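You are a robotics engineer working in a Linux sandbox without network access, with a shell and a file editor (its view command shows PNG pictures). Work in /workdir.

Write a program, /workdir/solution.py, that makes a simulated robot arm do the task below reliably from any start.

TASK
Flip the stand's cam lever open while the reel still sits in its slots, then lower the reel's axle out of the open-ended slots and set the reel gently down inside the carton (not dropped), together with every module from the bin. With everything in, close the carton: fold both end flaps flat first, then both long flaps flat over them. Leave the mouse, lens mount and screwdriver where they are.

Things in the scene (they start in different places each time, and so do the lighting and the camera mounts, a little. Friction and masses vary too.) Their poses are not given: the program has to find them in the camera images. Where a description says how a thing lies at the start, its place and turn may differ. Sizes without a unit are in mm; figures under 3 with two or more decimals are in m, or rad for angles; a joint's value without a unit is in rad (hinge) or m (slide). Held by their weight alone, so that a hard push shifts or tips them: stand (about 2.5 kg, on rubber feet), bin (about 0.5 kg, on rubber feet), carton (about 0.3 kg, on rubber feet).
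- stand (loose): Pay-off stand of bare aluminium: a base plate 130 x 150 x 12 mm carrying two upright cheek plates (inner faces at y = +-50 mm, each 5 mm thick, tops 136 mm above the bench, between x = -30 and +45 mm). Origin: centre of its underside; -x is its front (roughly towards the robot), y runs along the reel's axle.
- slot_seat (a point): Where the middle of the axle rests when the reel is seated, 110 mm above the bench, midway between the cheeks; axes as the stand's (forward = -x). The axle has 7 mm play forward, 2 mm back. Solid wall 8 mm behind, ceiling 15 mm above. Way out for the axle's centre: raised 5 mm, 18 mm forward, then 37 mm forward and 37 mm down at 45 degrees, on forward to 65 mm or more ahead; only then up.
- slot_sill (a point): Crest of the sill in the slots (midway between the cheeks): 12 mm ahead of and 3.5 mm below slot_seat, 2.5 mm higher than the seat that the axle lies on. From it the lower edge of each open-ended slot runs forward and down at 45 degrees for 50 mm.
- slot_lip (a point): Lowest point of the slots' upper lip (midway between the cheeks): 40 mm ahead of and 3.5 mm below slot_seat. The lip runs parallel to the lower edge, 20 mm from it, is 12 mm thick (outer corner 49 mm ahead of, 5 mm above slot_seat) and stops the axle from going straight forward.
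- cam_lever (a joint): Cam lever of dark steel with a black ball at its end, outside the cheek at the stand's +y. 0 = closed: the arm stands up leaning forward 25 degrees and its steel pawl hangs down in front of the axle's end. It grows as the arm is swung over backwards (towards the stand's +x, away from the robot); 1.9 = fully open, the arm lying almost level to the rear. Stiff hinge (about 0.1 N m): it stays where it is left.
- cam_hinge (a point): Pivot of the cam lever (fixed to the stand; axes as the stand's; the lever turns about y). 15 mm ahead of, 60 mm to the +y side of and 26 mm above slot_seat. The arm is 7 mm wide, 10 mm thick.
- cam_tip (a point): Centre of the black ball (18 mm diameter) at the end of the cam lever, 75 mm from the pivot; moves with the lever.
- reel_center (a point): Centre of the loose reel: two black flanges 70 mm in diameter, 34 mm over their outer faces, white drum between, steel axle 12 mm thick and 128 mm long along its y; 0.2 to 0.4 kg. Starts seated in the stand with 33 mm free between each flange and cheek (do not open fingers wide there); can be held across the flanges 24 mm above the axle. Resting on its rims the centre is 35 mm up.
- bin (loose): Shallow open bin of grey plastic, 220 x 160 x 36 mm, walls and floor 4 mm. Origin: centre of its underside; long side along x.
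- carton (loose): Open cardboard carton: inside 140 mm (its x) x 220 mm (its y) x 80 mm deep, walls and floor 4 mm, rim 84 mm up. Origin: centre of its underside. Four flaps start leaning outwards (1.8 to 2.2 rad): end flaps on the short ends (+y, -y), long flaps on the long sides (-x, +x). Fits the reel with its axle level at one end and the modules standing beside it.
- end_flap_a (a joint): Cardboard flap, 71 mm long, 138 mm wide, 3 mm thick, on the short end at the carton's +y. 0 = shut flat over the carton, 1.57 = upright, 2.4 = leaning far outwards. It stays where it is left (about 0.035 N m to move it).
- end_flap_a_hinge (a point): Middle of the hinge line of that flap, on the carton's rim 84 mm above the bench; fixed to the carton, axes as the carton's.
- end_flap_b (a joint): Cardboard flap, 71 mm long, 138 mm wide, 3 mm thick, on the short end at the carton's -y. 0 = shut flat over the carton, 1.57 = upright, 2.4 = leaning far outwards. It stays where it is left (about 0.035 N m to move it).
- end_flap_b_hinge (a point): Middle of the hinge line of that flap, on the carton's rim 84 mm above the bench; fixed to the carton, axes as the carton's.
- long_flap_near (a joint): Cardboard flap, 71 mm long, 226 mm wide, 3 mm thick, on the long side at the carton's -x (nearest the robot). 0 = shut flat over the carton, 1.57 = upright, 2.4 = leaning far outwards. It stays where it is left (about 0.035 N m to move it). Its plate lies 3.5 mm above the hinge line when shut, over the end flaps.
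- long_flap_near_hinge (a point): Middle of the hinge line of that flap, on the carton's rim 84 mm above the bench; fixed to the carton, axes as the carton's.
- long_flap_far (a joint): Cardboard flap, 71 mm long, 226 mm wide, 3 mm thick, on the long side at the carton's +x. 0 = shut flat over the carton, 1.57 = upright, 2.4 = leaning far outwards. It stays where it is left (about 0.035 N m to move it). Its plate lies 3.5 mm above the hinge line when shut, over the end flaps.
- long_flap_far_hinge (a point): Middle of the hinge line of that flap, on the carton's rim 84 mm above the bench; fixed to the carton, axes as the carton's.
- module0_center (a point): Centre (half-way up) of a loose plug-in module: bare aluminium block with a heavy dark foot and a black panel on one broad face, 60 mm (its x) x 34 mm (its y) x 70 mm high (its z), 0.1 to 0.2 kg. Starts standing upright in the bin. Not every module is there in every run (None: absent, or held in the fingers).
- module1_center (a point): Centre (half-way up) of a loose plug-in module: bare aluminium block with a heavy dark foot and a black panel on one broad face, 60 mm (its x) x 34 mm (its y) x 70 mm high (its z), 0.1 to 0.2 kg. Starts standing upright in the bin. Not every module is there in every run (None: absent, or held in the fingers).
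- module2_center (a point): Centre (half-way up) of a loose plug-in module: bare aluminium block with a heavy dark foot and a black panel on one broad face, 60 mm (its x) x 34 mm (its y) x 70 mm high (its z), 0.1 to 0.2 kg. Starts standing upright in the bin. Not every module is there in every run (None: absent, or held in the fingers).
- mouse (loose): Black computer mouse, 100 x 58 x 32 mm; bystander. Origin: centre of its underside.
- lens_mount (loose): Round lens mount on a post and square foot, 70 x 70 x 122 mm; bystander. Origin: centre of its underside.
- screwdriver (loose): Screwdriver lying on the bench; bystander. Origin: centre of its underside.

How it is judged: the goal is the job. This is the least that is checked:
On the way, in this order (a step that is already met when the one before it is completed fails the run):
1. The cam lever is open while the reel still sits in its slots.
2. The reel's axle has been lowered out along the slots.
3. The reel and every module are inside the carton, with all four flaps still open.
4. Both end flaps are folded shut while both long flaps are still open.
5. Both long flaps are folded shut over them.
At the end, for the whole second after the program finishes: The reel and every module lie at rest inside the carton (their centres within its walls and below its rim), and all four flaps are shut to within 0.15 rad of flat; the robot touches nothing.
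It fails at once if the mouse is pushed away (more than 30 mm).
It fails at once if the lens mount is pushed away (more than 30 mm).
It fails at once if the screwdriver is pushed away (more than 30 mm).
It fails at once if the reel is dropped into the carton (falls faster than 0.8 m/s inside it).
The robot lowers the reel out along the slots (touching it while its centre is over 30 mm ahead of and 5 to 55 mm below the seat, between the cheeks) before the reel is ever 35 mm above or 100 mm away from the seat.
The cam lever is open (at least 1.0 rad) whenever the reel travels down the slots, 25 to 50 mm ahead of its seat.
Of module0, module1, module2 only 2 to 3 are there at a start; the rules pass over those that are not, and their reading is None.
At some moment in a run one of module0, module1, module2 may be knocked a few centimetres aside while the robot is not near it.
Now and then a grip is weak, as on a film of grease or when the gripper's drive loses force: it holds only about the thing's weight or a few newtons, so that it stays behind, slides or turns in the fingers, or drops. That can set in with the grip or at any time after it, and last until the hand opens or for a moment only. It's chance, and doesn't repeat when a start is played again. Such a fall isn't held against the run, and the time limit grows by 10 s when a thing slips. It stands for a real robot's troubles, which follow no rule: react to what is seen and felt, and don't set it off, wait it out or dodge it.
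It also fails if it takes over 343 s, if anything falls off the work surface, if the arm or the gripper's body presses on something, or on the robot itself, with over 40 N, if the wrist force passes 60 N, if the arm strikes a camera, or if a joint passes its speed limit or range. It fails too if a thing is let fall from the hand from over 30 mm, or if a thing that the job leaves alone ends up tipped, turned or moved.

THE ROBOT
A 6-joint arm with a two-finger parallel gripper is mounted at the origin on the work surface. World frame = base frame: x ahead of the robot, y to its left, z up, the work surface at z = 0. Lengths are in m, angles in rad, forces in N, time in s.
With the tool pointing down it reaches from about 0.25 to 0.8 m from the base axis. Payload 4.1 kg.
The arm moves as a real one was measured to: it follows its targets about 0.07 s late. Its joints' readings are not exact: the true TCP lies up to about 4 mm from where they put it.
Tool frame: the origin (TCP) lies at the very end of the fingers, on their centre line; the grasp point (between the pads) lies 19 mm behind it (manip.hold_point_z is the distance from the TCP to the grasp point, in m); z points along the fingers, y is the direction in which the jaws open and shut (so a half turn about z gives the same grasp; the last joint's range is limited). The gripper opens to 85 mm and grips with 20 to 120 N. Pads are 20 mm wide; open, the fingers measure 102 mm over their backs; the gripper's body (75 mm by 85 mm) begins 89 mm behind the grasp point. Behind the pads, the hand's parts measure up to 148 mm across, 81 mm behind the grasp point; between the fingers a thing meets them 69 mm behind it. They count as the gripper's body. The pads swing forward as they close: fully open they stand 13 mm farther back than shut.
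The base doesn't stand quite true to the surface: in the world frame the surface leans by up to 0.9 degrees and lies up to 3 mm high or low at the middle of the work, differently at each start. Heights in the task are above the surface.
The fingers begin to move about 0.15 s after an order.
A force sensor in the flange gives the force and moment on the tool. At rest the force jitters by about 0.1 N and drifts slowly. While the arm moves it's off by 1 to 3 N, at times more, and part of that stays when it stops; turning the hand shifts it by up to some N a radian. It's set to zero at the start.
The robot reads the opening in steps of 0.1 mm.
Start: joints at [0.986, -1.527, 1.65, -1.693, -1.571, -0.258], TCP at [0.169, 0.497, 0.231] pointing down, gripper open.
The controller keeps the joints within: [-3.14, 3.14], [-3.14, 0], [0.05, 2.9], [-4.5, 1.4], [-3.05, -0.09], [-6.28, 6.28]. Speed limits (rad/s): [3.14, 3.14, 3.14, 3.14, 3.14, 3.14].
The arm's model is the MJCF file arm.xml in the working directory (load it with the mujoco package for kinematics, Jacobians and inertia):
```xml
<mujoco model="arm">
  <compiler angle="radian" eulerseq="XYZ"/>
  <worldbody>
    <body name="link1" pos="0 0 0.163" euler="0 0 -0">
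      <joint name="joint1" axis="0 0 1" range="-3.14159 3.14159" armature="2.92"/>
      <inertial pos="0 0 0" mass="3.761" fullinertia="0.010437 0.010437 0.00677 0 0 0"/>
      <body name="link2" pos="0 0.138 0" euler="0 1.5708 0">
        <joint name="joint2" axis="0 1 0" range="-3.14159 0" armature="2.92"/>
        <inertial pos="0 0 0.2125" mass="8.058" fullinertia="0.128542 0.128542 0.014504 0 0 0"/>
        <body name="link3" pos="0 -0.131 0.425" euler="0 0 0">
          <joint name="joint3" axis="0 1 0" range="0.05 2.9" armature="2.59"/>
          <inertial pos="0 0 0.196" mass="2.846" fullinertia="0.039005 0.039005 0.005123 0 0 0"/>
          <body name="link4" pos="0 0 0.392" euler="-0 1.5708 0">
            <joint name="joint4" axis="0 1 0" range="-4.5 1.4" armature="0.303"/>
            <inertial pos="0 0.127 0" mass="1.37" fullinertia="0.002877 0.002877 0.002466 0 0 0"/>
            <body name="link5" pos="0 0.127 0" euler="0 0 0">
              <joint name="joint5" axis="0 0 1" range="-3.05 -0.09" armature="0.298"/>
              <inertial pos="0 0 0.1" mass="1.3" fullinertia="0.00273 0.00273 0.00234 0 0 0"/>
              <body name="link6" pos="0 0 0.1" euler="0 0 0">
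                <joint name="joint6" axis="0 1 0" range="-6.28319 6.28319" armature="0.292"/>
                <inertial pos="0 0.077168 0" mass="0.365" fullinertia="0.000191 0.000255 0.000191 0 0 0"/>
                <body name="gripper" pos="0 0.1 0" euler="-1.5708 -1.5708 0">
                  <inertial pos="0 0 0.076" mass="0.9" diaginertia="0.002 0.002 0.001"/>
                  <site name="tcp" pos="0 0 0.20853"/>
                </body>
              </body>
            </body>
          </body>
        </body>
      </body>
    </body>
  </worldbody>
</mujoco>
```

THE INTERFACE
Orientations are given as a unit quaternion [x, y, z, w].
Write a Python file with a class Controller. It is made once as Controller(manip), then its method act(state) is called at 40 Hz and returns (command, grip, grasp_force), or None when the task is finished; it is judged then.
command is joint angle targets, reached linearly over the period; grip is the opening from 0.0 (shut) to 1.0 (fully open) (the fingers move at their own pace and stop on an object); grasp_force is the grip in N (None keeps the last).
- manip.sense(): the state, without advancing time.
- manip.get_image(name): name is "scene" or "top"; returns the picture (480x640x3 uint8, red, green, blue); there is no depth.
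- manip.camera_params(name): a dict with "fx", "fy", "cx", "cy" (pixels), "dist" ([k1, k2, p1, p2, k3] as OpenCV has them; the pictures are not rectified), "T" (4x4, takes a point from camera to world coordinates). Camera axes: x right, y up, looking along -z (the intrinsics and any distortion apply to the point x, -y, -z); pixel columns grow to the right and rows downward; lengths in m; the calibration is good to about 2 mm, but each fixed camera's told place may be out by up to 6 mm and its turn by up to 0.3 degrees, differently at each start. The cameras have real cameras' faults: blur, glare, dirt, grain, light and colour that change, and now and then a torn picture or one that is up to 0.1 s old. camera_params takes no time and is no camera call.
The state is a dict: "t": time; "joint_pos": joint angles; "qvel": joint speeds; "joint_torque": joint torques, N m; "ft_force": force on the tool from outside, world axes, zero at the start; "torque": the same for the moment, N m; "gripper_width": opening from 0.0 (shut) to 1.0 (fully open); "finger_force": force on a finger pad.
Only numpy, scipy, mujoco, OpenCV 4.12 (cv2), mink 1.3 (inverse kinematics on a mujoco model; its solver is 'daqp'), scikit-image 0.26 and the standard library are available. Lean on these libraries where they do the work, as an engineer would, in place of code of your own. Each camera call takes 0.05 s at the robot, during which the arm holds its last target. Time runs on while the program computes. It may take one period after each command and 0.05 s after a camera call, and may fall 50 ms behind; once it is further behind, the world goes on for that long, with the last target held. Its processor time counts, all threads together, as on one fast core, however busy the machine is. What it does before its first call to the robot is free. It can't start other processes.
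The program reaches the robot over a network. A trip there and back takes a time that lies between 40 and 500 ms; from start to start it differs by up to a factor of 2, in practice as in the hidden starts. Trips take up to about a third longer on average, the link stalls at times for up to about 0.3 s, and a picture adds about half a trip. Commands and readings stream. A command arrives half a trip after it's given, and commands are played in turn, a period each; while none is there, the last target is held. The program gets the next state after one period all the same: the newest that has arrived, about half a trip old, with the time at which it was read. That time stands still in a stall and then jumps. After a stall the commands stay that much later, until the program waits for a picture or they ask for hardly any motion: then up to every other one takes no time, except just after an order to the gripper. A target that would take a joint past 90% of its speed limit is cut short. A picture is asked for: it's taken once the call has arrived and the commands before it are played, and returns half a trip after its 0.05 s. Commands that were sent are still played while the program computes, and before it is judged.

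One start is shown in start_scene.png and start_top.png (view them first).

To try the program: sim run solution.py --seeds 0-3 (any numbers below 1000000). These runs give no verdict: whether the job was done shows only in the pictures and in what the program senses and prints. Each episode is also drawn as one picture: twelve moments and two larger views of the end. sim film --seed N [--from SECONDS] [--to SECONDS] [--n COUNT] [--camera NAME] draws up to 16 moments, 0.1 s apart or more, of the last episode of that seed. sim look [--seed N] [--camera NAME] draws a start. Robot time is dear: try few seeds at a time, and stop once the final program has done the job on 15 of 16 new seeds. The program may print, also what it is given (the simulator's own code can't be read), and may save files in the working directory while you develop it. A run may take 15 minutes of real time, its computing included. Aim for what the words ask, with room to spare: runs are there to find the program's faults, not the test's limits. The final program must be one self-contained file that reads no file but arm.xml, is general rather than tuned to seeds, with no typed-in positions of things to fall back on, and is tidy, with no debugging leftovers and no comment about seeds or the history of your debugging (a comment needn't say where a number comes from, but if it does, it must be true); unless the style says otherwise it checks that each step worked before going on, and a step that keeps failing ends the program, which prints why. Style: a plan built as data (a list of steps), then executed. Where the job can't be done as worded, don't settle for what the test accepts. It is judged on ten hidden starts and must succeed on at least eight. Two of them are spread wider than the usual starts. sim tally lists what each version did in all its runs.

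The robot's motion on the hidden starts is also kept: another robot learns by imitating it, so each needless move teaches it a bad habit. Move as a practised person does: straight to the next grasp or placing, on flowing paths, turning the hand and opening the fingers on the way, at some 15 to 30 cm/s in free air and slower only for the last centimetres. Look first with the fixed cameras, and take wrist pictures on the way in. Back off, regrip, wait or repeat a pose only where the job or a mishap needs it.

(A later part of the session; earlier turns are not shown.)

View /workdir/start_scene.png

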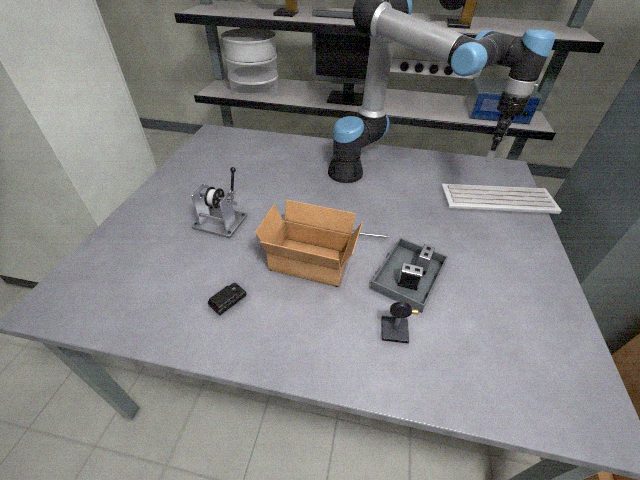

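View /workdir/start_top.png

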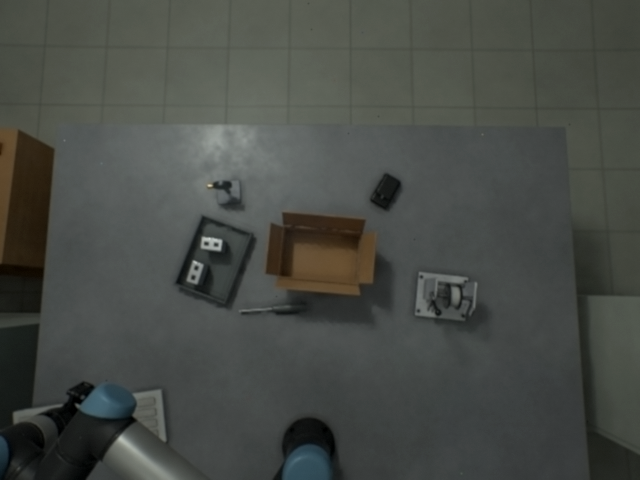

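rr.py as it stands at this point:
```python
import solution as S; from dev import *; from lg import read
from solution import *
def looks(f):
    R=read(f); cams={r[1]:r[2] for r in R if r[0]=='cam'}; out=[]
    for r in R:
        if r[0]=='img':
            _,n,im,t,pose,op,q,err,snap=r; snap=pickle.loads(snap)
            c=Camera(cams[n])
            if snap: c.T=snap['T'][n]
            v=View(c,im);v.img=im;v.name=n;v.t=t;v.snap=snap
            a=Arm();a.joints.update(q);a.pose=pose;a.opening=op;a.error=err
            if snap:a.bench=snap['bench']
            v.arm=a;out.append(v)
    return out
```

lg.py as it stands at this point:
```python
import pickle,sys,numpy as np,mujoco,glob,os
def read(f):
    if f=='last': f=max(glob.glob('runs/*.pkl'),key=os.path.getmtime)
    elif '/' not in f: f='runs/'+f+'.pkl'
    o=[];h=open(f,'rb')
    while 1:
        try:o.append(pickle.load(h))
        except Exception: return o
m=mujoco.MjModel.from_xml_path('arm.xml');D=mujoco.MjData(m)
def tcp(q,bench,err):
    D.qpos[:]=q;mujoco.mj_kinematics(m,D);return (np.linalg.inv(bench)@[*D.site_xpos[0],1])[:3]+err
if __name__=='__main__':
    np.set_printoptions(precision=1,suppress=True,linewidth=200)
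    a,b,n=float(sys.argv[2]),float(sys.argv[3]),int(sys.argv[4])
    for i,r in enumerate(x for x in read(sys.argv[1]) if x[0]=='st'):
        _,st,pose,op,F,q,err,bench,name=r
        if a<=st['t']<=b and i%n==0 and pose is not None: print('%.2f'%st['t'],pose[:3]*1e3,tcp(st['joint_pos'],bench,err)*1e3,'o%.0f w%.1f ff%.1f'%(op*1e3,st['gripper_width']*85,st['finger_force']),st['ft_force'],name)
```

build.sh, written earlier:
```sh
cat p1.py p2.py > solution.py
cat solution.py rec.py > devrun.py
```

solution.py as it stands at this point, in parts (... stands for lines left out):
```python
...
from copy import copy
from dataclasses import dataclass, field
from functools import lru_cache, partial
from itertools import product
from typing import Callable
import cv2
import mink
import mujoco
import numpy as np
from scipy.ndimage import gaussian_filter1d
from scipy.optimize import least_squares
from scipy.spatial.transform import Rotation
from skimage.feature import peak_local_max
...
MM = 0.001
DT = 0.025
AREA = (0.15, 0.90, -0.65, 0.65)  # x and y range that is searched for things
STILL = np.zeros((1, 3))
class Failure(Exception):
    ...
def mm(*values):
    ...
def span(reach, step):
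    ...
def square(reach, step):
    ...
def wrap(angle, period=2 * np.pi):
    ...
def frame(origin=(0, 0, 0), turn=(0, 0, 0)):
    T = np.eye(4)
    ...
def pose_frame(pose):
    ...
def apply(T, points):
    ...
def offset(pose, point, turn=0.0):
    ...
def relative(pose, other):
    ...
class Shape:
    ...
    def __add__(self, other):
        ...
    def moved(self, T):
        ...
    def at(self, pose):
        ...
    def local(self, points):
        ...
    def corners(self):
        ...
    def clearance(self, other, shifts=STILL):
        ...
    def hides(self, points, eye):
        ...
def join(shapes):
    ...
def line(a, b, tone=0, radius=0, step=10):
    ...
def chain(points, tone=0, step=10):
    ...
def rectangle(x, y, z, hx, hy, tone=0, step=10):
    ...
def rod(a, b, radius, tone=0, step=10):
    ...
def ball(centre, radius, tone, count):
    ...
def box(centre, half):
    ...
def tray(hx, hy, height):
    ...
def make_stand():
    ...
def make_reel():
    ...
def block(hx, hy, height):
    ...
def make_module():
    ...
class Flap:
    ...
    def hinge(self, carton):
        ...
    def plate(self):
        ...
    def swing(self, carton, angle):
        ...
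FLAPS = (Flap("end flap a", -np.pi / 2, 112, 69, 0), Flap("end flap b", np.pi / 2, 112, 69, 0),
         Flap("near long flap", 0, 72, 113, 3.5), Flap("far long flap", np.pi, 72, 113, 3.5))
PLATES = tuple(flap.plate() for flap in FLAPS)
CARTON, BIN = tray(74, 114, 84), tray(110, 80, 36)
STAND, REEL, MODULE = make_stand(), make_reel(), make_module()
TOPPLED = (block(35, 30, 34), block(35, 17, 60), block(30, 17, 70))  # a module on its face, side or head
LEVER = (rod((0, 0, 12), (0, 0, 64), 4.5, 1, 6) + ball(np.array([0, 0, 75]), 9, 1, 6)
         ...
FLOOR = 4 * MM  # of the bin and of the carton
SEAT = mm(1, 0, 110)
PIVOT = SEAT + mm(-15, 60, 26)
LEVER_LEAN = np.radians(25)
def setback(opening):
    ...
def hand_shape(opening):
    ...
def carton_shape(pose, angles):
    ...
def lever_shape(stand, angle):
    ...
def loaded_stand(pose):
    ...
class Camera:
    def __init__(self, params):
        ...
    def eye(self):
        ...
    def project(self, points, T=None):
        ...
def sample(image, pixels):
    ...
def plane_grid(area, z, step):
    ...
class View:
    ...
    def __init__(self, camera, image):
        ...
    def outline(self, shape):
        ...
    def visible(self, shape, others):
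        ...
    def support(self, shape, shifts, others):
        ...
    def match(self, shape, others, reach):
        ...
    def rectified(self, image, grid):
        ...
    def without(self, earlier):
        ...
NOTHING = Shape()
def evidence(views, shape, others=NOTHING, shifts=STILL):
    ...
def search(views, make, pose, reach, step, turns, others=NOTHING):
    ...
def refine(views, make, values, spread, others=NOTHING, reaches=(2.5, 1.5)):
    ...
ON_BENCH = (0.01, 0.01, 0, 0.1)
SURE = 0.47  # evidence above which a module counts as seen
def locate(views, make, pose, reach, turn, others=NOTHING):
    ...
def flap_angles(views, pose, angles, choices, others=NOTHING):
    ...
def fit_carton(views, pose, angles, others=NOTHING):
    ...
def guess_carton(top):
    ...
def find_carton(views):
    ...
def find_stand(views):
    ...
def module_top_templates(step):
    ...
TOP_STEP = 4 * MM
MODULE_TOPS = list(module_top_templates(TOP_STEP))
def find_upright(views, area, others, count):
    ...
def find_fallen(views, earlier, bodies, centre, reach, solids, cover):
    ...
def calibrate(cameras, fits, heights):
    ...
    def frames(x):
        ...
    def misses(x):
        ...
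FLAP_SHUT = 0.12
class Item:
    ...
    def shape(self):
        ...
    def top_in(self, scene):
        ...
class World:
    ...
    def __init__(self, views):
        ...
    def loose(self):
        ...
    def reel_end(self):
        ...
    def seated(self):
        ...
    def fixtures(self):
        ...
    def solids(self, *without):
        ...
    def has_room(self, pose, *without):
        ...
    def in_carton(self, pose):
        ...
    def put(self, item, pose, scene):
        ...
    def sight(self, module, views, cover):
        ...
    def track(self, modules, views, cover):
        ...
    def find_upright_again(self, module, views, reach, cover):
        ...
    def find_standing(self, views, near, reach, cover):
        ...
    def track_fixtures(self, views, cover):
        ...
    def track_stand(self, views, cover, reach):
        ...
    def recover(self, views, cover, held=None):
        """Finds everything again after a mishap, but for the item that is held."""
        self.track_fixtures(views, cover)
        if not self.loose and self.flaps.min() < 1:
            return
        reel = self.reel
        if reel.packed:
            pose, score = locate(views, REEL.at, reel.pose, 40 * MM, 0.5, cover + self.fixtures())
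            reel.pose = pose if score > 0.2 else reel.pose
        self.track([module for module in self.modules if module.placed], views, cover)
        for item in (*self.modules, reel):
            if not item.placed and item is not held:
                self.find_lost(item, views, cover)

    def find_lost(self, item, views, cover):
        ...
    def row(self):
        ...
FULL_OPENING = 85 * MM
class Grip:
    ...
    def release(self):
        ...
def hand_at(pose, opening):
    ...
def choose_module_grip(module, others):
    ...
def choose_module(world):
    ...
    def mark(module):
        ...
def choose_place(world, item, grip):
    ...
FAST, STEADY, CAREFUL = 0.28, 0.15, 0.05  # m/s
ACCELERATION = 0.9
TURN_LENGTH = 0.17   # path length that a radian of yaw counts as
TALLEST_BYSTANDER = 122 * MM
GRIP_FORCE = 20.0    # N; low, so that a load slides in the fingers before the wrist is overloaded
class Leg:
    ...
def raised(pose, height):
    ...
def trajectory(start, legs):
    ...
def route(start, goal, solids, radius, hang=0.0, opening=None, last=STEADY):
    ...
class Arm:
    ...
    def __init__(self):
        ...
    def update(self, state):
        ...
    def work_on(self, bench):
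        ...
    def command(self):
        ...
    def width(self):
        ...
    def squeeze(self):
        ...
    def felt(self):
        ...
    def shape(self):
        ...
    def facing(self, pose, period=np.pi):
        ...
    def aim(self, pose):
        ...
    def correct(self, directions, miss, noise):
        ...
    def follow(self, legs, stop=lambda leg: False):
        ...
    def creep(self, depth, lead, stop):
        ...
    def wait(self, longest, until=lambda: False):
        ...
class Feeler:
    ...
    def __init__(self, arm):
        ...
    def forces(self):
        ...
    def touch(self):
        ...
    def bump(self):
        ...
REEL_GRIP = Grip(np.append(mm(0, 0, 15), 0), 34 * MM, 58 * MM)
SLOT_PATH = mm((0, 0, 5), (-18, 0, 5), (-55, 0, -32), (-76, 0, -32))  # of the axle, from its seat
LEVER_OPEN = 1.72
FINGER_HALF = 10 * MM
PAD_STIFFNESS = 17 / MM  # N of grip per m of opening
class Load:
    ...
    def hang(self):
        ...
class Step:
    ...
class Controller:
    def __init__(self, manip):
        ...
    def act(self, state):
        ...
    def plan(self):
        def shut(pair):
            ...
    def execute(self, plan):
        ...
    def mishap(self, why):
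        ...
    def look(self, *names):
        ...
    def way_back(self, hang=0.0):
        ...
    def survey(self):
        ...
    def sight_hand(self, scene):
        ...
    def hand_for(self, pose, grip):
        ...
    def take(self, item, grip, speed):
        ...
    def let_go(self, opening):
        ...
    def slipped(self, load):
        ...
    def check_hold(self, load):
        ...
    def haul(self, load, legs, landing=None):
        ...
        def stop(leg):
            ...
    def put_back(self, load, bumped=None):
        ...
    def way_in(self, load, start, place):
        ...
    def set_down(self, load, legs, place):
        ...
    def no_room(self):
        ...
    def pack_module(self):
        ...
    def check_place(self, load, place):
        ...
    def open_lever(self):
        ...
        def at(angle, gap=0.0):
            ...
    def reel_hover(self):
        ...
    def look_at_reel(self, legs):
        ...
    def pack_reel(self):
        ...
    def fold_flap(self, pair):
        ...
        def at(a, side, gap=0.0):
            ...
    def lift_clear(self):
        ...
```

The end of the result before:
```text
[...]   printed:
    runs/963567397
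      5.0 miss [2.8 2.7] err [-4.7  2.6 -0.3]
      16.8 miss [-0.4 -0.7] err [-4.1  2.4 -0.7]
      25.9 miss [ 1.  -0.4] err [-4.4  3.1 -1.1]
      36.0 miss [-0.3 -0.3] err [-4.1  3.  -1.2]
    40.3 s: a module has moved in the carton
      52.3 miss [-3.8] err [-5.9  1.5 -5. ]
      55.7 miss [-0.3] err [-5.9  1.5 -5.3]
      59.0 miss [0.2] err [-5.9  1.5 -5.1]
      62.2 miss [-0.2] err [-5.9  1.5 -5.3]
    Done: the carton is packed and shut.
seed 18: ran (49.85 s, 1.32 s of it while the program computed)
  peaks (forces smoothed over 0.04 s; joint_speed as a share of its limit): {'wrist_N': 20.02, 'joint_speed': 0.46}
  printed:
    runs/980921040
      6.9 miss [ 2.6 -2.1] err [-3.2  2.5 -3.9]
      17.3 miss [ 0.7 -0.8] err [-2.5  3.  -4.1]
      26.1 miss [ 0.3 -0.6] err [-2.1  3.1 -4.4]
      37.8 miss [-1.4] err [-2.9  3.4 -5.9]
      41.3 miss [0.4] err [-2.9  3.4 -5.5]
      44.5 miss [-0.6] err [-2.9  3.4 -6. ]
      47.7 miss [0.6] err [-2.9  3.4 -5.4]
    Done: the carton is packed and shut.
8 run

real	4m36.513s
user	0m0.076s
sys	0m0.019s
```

```bash
cd /workdir; cat > t19.py <<'E'
from rr import *
import sys
np.set_printoptions(precision=1,suppress=True,linewidth=250)
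L=[]
for f in sys.argv[1:]:
    V=[v for v in looks(f) if v.snap and v.snap['reel'][2]<.05]
    V=[v for v in V if v.name=='top'][-1:]+[v for v in V if v.name=='scene'][-1:]
    for v in V:
        s=v.snap;oth=carton_shape(s['carton'],s['flaps']);p,sc=locate([v],REEL.at,s['reel'],.03,.3,oth)
        print(f,v.name,v.t,(p-s['reel'])*[1e3,1e3,1e3,57],round(sc,2),s['bench'][2,:2]*57.3)
        sh=REEL.at(s['reel'])+join(MODULE.at(p) for p,k in s['mods'] if k)+Shape(frames=oth.frames,halves=oth.halves)
        L.append(draw(S,v,sh,s['carton']+[0,0,.06,0],r=65,k=3,txt='%s %.0f'%(f,v.t)))
tile(L,4)
E
python t19.py 834346048 834116270 833032284 833347166 952129148 959695729 963567397 980921040
```

View /workdir/pics/z.png

```text
834346048 top 30.55 [  9.5   6.2   0.  -10.7] 0.23 [-0.  0.]
834346048 scene 41.1917 [ 0.  -0.1  0.   2.1] 0.28 [-0.  0.]
834116270 top 31.2917 [-1.9  1.3  0.  -0.2] 0.22 [ 0.1 -0.1]
834116270 scene 31.2917 [1.8 1.8 0.  4.1] 0.31 [ 0.1 -0.1]
833032284 scene 41.6333 [ 2.2 -1.2  0.   3.5] 0.3 [ 0.1 -0.4]
833347166 scene 37.3667 [0.5 4.5 0.  0.5] 0.28 [-0.  -0.1]
952129148 scene 29.3917 [0.2 0.7 0.  0.3] 0.29 [-0.   0.4]
959695729 scene 30.05 [ 5.1 -0.   0.  -4.9] 0.26 [-0.  -0.1]
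963567397 top 42.6333 [-1.9  1.3  0.  -0.3] 0.26 [0.1 0.5]
963567397 scene 42.6333 [ 3.4  0.2  0.  -4.3] 0.23 [0.1 0.5]
980921040 scene 30.4083 [6.  1.2 0.  4.8] 0.33 [ 0.  -0.1]
```

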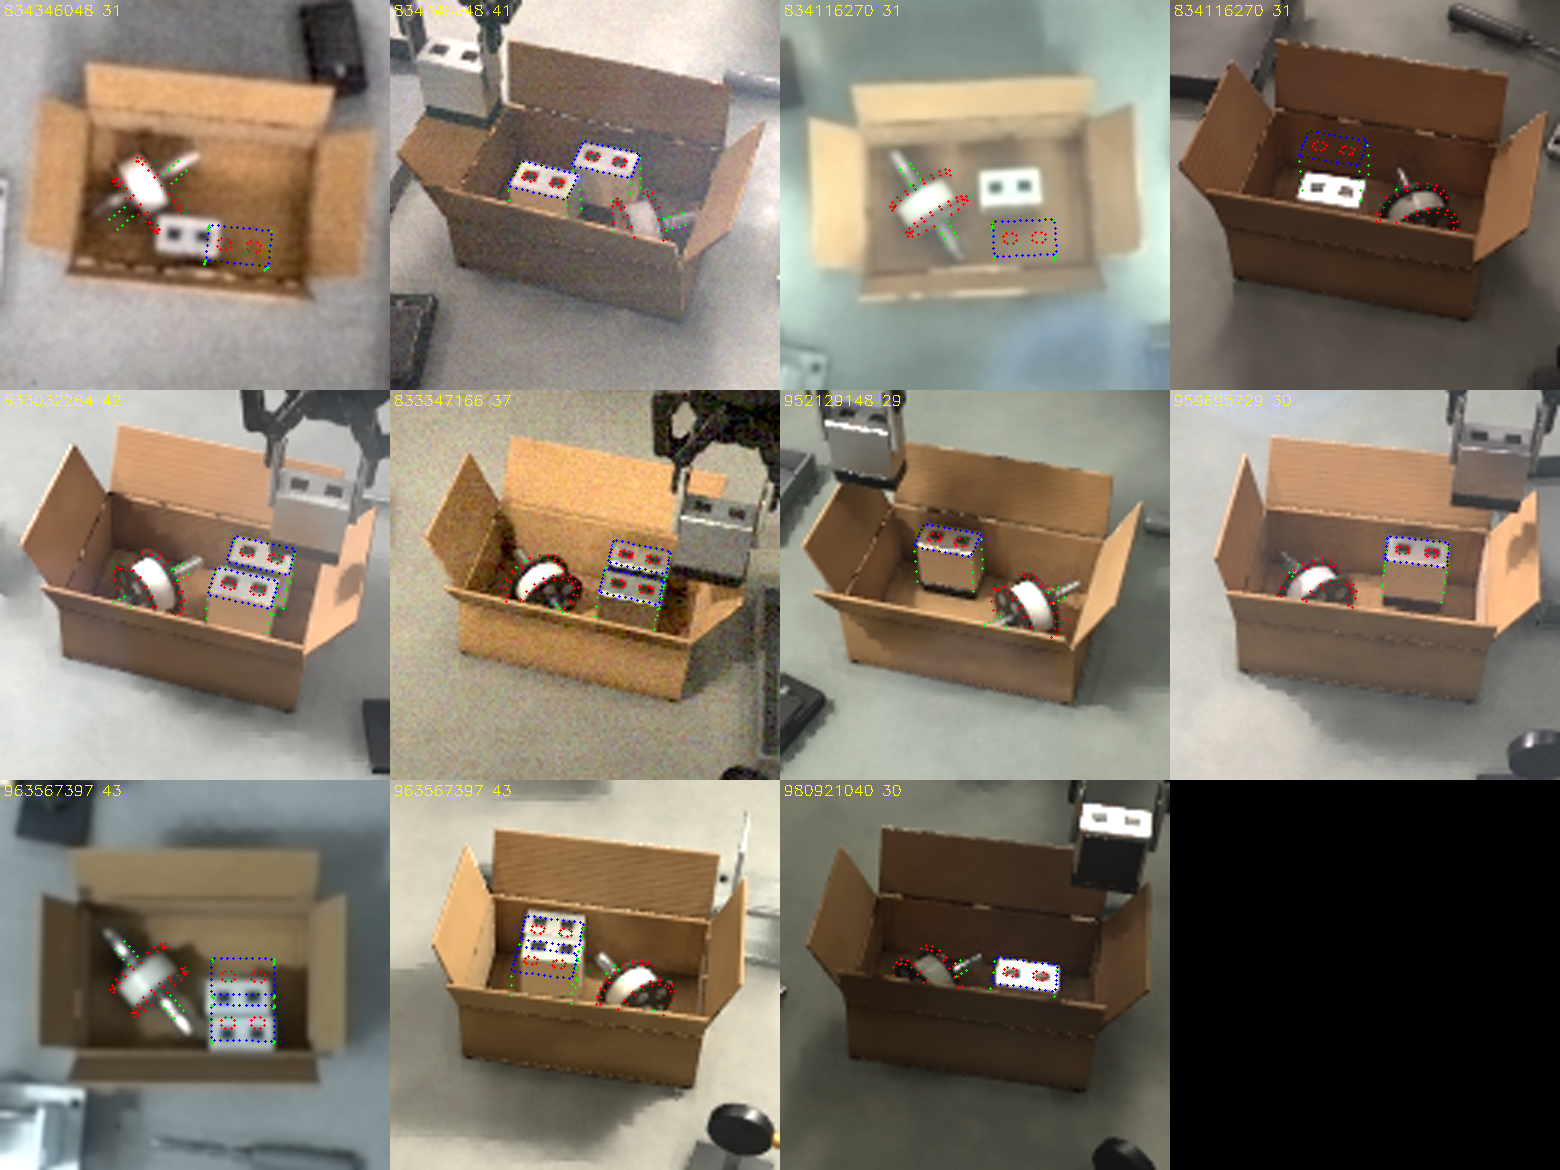

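```bash
cd /workdir; sed -i 's/reel.pose = pose if score > 0.2 else/reel.pose = pose if score > 0.12 else/' p2.py; cat > drop.py <<'E'


# ---- dev: loosen the grip once, part of the way to the carton
_D=Controller
class Controller(_D):
    left=0; done=False; load=None
    def haul(s,load,legs,landing=None):
        s.load=load; r=yield from super().haul(load,legs,landing); s.load=None; return r
    def act(s,st):
        r=super().act(st); l=s.load
        if l and not s.done and (l.item is s.world.reel)==WHAT:
            if WHEN(s,l): s.done=True; s.left=14; print('  DROP',round(st['t'],1),np.round(s.arm.pose*1e3))
        if s.left and r: s.left-=1; return r[0],(l or s.l0).grip.width/.085+.02,r[2]
        s.l0=l or getattr(s,'l0',None)
        return r
def far(s,l): return np.linalg.norm((s.arm.pose-l.start)[:2])
E
mk(){ sh build.sh; cat devrun.py drop.py > $1; echo "WHAT=$2; WHEN=lambda s,l: $3" >> $1; }
mk dA.py False "far(s,l)>.03"; mk dB.py False "abs(relative(s.world.carton,s.arm.pose)[1])<.085"; mk dC.py True "far(s,l)>.035"; mk dD.py True "far(s,l)>.13"
(sim run dA.py --seeds 15,16; sim run dB.py --seeds 18,9; sim run dC.py --seeds 10;  sim run dD.py --seeds 13) 2>&1 | grep -v -e miss -e drawn | cut -c1-200
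```

```text
seed 15: stopped at 35.57 s: the force at the wrist passed 60 N (35.57 s, 2.87 s of it while the program computed)
  peaks (forces smoothed over 0.04 s; joint_speed as a share of its limit): {'wrist_N': 60.79, 'joint_speed': 0.51}
  printed:
    runs/1139524703
      DROP 19.3 [ 433. -395.  189.  180.]
    19.8 s, pack the modules: it slipped out of the fingers
seed 16: ran (64.79 s, 5.05 s of it while the program computed)
  peaks (forces smoothed over 0.04 s; joint_speed as a share of its limit): {'wrist_N': 18.78, 'joint_speed': 0.45}
  printed:
    runs/1139585660
      DROP 20.4 [ 428.  254.  202. -804.]
    20.9 s, pack the modules: it slipped out of the fingers
    33.9 s, pack the modules: there is no room for the fingers
    38.8 s, pack the modules: there is no room for the fingers
    43.9 s, pack the modules: there is no room for the fingers
    49.0 s, pack the modules: there is no room for the fingers
    53.9 s, pack the modules: there is no room for the fingers
    58.5 s, pack the modules: there is no room for the fingers
    63.2 s, pack the modules: there is no room for the fingers
    Stopped: could not pack the modules: there is no room for the fingers.
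2 run
seed 18: ran (51.44 s, 1.44 s of it while the program computed)
  peaks (forces smoothed over 0.04 s; joint_speed as a share of its limit): {'wrist_N': 19.47, 'joint_speed': 0.46}
  printed:
    runs/1286740248
      DROP 21.9 [ 564.  153.  210. 1646.]
    22.3 s, pack the modules: it slipped out of the fingers
    Done: the carton is packed and shut.
seed 9: ran (51.08 s, 0.89 s of it while the program computed)
  peaks (forces smoothed over 0.04 s; joint_speed as a share of its limit): {'wrist_N': 18.03, 'joint_speed': 0.39}
  printed:
    runs/1287125116
      DROP 21.9 [575.  70. 212. -96.]
    22.3 s, pack the modules: it slipped out of the fingers
    Done: the carton is packed and shut.
2 run
seed 10: stopped at 11.85 s: the program stopped with an error, or used up its computing time (11.85 s, 1.03 s of it while the program computed)
  peaks (forces smoothed over 0.04 s; joint_speed as a share of its limit): {'wrist_N': 5.0, 'joint_speed': 0.21}
  printed:
    Traceback (most recent call last):
      File "/workdir/dC.py", line 1485, in act
        r=super().act(st); l=s.load
      File "/workdir/dC.py", line 1470, in act
        r=super().act(st); a=s.arm
      File "/workdir/dC.py", line 1125, in act
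        return None if next(self.job, "over") == "over" else self.arm.command
                       ~~~~^^^^^^^^^^^^^^^^^^
      File "/workdir/dC.py", line 1145, in execute
        yield from step.run()
      File "/workdir/dC.py", line 1179, in survey
        self.world.recover((yield from self.look("top", "scene")), self.arm.shape())
        ~~~~~~~~~~~~~~~~~~^^^^^^^^^^^^^^^^^^^^^^^^^^^^^^^^^^^^^^^^^^^^^^^^^^^^^^^^^^
      File "/workdir/dC.py", line 758, in recover
        self.find_lost(item, views, cover)
        ~~~~~~~~~~~~~~^^^^^^^^^^^^^^^^^^^^
      File "/workdir/dC.py", line 773, in find_lost
        body, pose, score = find_fallen(views, self.first_views, bodies, item.pose, reach, self.solids(), cover)
                            ~~~~~~~~~~~^^^^^^^^^^^^^^^^^^^^^^^^^^^^^^^^^^^^^^^^^^^^^^^^^^^^^^^^^^^^^^^^^^^^^^^^^
      File "/workdir/dC.py", line 555, in find_fallen
        scores = evidence(news[:1], body.at(pose), NOTHING, shifts)
      File "/workdir/dC.py", line 398, in evidence
        sums, counts = zip(*(view.support(shape, shifts, others) for view in views))
                       ~~~^^^^^^^^^^^^^^^^^^^^^^^^^^^^^^^^^^^^^^^^^^^^^^^^^^^^^^^^^^
      File "/workdir/dC.py", line 398, in <genexpr>
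        sums, counts = zip(*(view.support(shape, shifts, others) for view in views))
                             ~~~~~~~~~~~~^^^^^^^^^^^^^^^^^^^^^^^
      File "/workdir/dC.py", line 363, in support
        found = sample(self.fine, self.camera.project(points + shifts[:, None]))
      File "/workdir/dC.py", line 312, in sample
        return cv2.remap(image, pixels.astype(np.float32), None, cv2.INTER_LINEAR, borderMode=cv2.BORDER_REPLICATE)
               ~~~~~~~~~^^^^^^^^^^^^^^^^^^^^^^^^^^^^^^^^^^^^^^^^^^^^^^^^^^^^^^^^^^^^^^^^^^^^^^^^^^^^^^^^^^^^^^^^^^^
    cv2.error: OpenCV(4.12.0) /io/opencv/modules/imgproc/src/imgwarp.cpp:1713: error: (-215:Assertion failed) dst.cols < SHRT_MAX && dst.rows < SHRT_MAX && src.cols < SHRT_MAX && src.rows < SHRT_MAX i
    
    runs/1403120577
      DROP 8.9 [ 505.  305.  112. -174.]
    9.4 s, pack the reel: it slipped out of the fingers
1 run
seed 13: ran (32.57 s, 2.32 s of it while the program computed)
  peaks (forces smoothed over 0.04 s; joint_speed as a share of its limit): {'wrist_N': 4.3, 'joint_speed': 0.3}
  printed:
    runs/1436418411
    7.2 s, open the cam lever: the reel is not in its seat
    11.8 s, pack the reel: the reel is not in its seat
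    16.6 s, pack the reel: the reel is not in its seat
    21.2 s, pack the reel: the reel is not in its seat
    26.1 s, pack the reel: the reel is not in its seat
    30.6 s, pack the reel: the reel is not in its seat
    Stopped: could not pack the reel: the reel is not in its seat.
1 run
```

```bash
cd /workdir; cat > t20.py <<'E'
from rr import *
import sys
np.set_printoptions(precision=1,suppress=True,linewidth=250)
L=[]
for f in sys.argv[1:]:
    V=looks(f); k=[i for i,v in enumerate(V) if v.name=='top' and v.snap and v.arm.pose[0]<.25][0]
    s=V[k+2].snap if len(V)>k+2 else V[k].snap
    print(f,V[k].t,[(p*[1e3,1e3,1e3,57],k) for p,k in s['mods']],s['reel']*1e3,s['flaps'])
    for v in V[k:k+2]:
        im=cv2.resize(v.img[110:410,120:520,::-1],None,fx=2,fy=2,interpolation=cv2.INTER_CUBIC)
        for p,_ in s['mods']+[(s['reel'],0)]: cv2.circle(im,tuple(np.rint((v.camera.project(p[:3]+[0,0,.03])-[120,110]+.5)*2).astype(int)),3,(0,255,0),-1)
        cv2.putText(im,f,(5,20),0,.7,(0,255,255),2);L.append(im)
tile(L,2)
E
python t20.py 1139524703 1139585660 1403120577; cp pics/z.png pics/a.png; python t20.py 1286740248 1287125116;  python lg.py 1139524703 33.5 36 4 | cut -c1-130
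python - <<'E'
from rr import *
for f in ['1436418411','834346048','834116270','833032284','833347166','952129148','959695729','963567397','980921040']:
    V=[v for v in looks(f) if v.snap][:2];s=V[0].snap;cov=V[0].arm.shape()+carton_shape(s['carton'],s['flaps'])+STAND.at(s['stand'])
    print(f,[v.support(REEL.at(s['reel']),STILL,cov) for v in V],evidence(V,REEL.at(s['reel']),cov))
E
```

View /workdir/pics/a.png

View /workdir/pics/z.png

```text
1139524703 21.1583 [(array([ 510.9, -439.1,    4. ,  163.6]), np.False_), (array([ 439.1, -238.6,    2. ,  140.5]), np.False_)] [570.3 -42.1  39.  838.4] [2.1 1.9 1.8 2.1]
1139585660 22.3167 [(array([480.2, 332.4,   4. ,  95.9]), np.False_), (array([440.9, 152.7,   2. , 111.1]), np.False_)] [ 590.7   38.8   39.  -864.6] [2.1 1.8 2.2 2. ]
1403120577 11.15 [(array([ 637.5, -318.7,    4. ,   66.3]), np.False_), (array([ 557.9, -382.3,    4. ,  110.6]), np.False_)] [ 540.1  299.   110.  -174. ] [2.  2.1 1.9 2.1]
1286740248 24.225 [(array([542.8, 357.9,   4. ,  71.4]), np.False_), (array([578.4, 118.3,   4. ,  88.5]), np.True_)] [577.1  25.9  39.  858.6] [2.1 2.1 1.9 1.9]
1287125116 24.4583 [(array([584. , 354.7,   4. , 139.6]), np.False_), (array([594.7,  -4.4,   4. ,  64.5]), np.True_)] [ 619.2  -80.4   39.  1054.6] [2.2 2.1 1.9 1.9]
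33.58 [ 439.3 -238.4  135.5] [ 450.4 -225.4  170.5] o85 w85.0 ff0.0 [-0.8 -1.3  1. ] pack_module/follow
33.67 [ 439.1 -238.6  120.5] [ 443.7 -233.4  161.1] o85 w85.0 ff0.0 [ 0.3 -1.   1.9] pack_module/follow
33.76 [ 439.1 -238.6  105.5] [ 440.8 -236.8  150.4] o85 w85.0 ff0.0 [-0.1 -1.   0.8] pack_module/follow
33.86 [ 439.1 -238.6   90.5] [ 439.4 -238.4  135.9] o85 w85.0 ff0.0 [-0.4 -0.4  0.2] pack_module/follow
33.97 [ 439.1 -238.6   76.8] [ 439.1 -238.7  119.7] o85 w85.0 ff0.0 [-0.8  0.3  0.1] pack_module/follow
34.07 [ 439.1 -238.6   70.6] [ 439.2 -238.6  104.6] o85 w85.0 ff0.0 [-0.1 -1.2  0.3] pack_module/follow
34.17 [ 439.1 -238.6   70. ] [ 439.1 -238.6   89.7] o85 w85.0 ff0.0 [ 0.  -0.6  0.5] pack_module/look/wait
34.65 [ 438.8 -239.2   70.1] [ 438.8 -239.3   70.4] o85 w85.0 ff0.0 [ 0.2 -0.1  0.7] pack_module/take/follow
34.74 [ 438.9 -239.1   65.5] [ 438.8 -239.2   70.3] o85 w85.0 ff0.0 [ 1.  -0.2  0.8] pack_module/take/follow
34.84 [ 439.1 -238.7   53.9] [ 438.8 -239.2   70.2] o85 w85.0 ff0.0 [ 0.7 -0.7  0.9] pack_module/take/follow
34.94 [ 439.1 -238.6   43.5] [ 439.  -239.3   67.3] o85 w85.0 ff0.0 [1.4 0.1 2.1] pack_module/take/follow
35.04 [ 439.1 -238.6   33.5] [ 439.2 -239.    58.2] o85 w85.0 ff0.0 [ 0.5 -0.5  0.6] pack_module/take/follow
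35.13 [ 439.1 -238.6   23.5] [ 439.1 -238.6   48. ] o85 w85.0 ff0.0 [-0.3 -0.   0.7] pack_module/take/follow
35.17 [ 439.1 -238.6   14. ] [ 439.1 -238.6   43.8] o85 w85.0 ff0.0 [ 0.3 -0.4  0.1] pack_module/take/follow
35.35 [ 439.1 -238.6   10.2] [ 438.9 -238.4   28.8] o85 w85.0 ff0.0 [-0.1 -0.4 -0.1] pack_module/take/follow
35.43 [ 439.1 -238.6   10. ] [ 439.3 -238.8   24.4] o0 w85.0 ff0.0 [ 1.5 -0.3  1.1] pack_module/take/wait
1436418411 [(array([8.41475949]), 30), (array([5.72704069]), 62)] [0.1386451]
834346048 [(array([1.51764364]), 2), (array([39.90020556]), 72)] [0.49306963]
834116270 [(array([0.1247322]), 21), (array([34.99327073]), 70)] [0.347703]
833032284 [(array([0.01695374]), 9), (array([10.96209117]), 60)] [0.13897525]
833347166 [(array([5.34016283]), 20), (array([21.36264171]), 64)] [0.28407239]
952129148 [(array([3.6396029]), 8), (array([38.3487421]), 76)] [0.44668452]
959695729 [(array([5.93648632]), 15), (array([9.3589751]), 60)] [0.1799466]
963567397 [(array([6.49824679]), 37), (array([42.12286382]), 71)] [0.41204331]
980921040 [(array([0.]), 0), (array([14.74823023]), 58)] [0.21688574]
```

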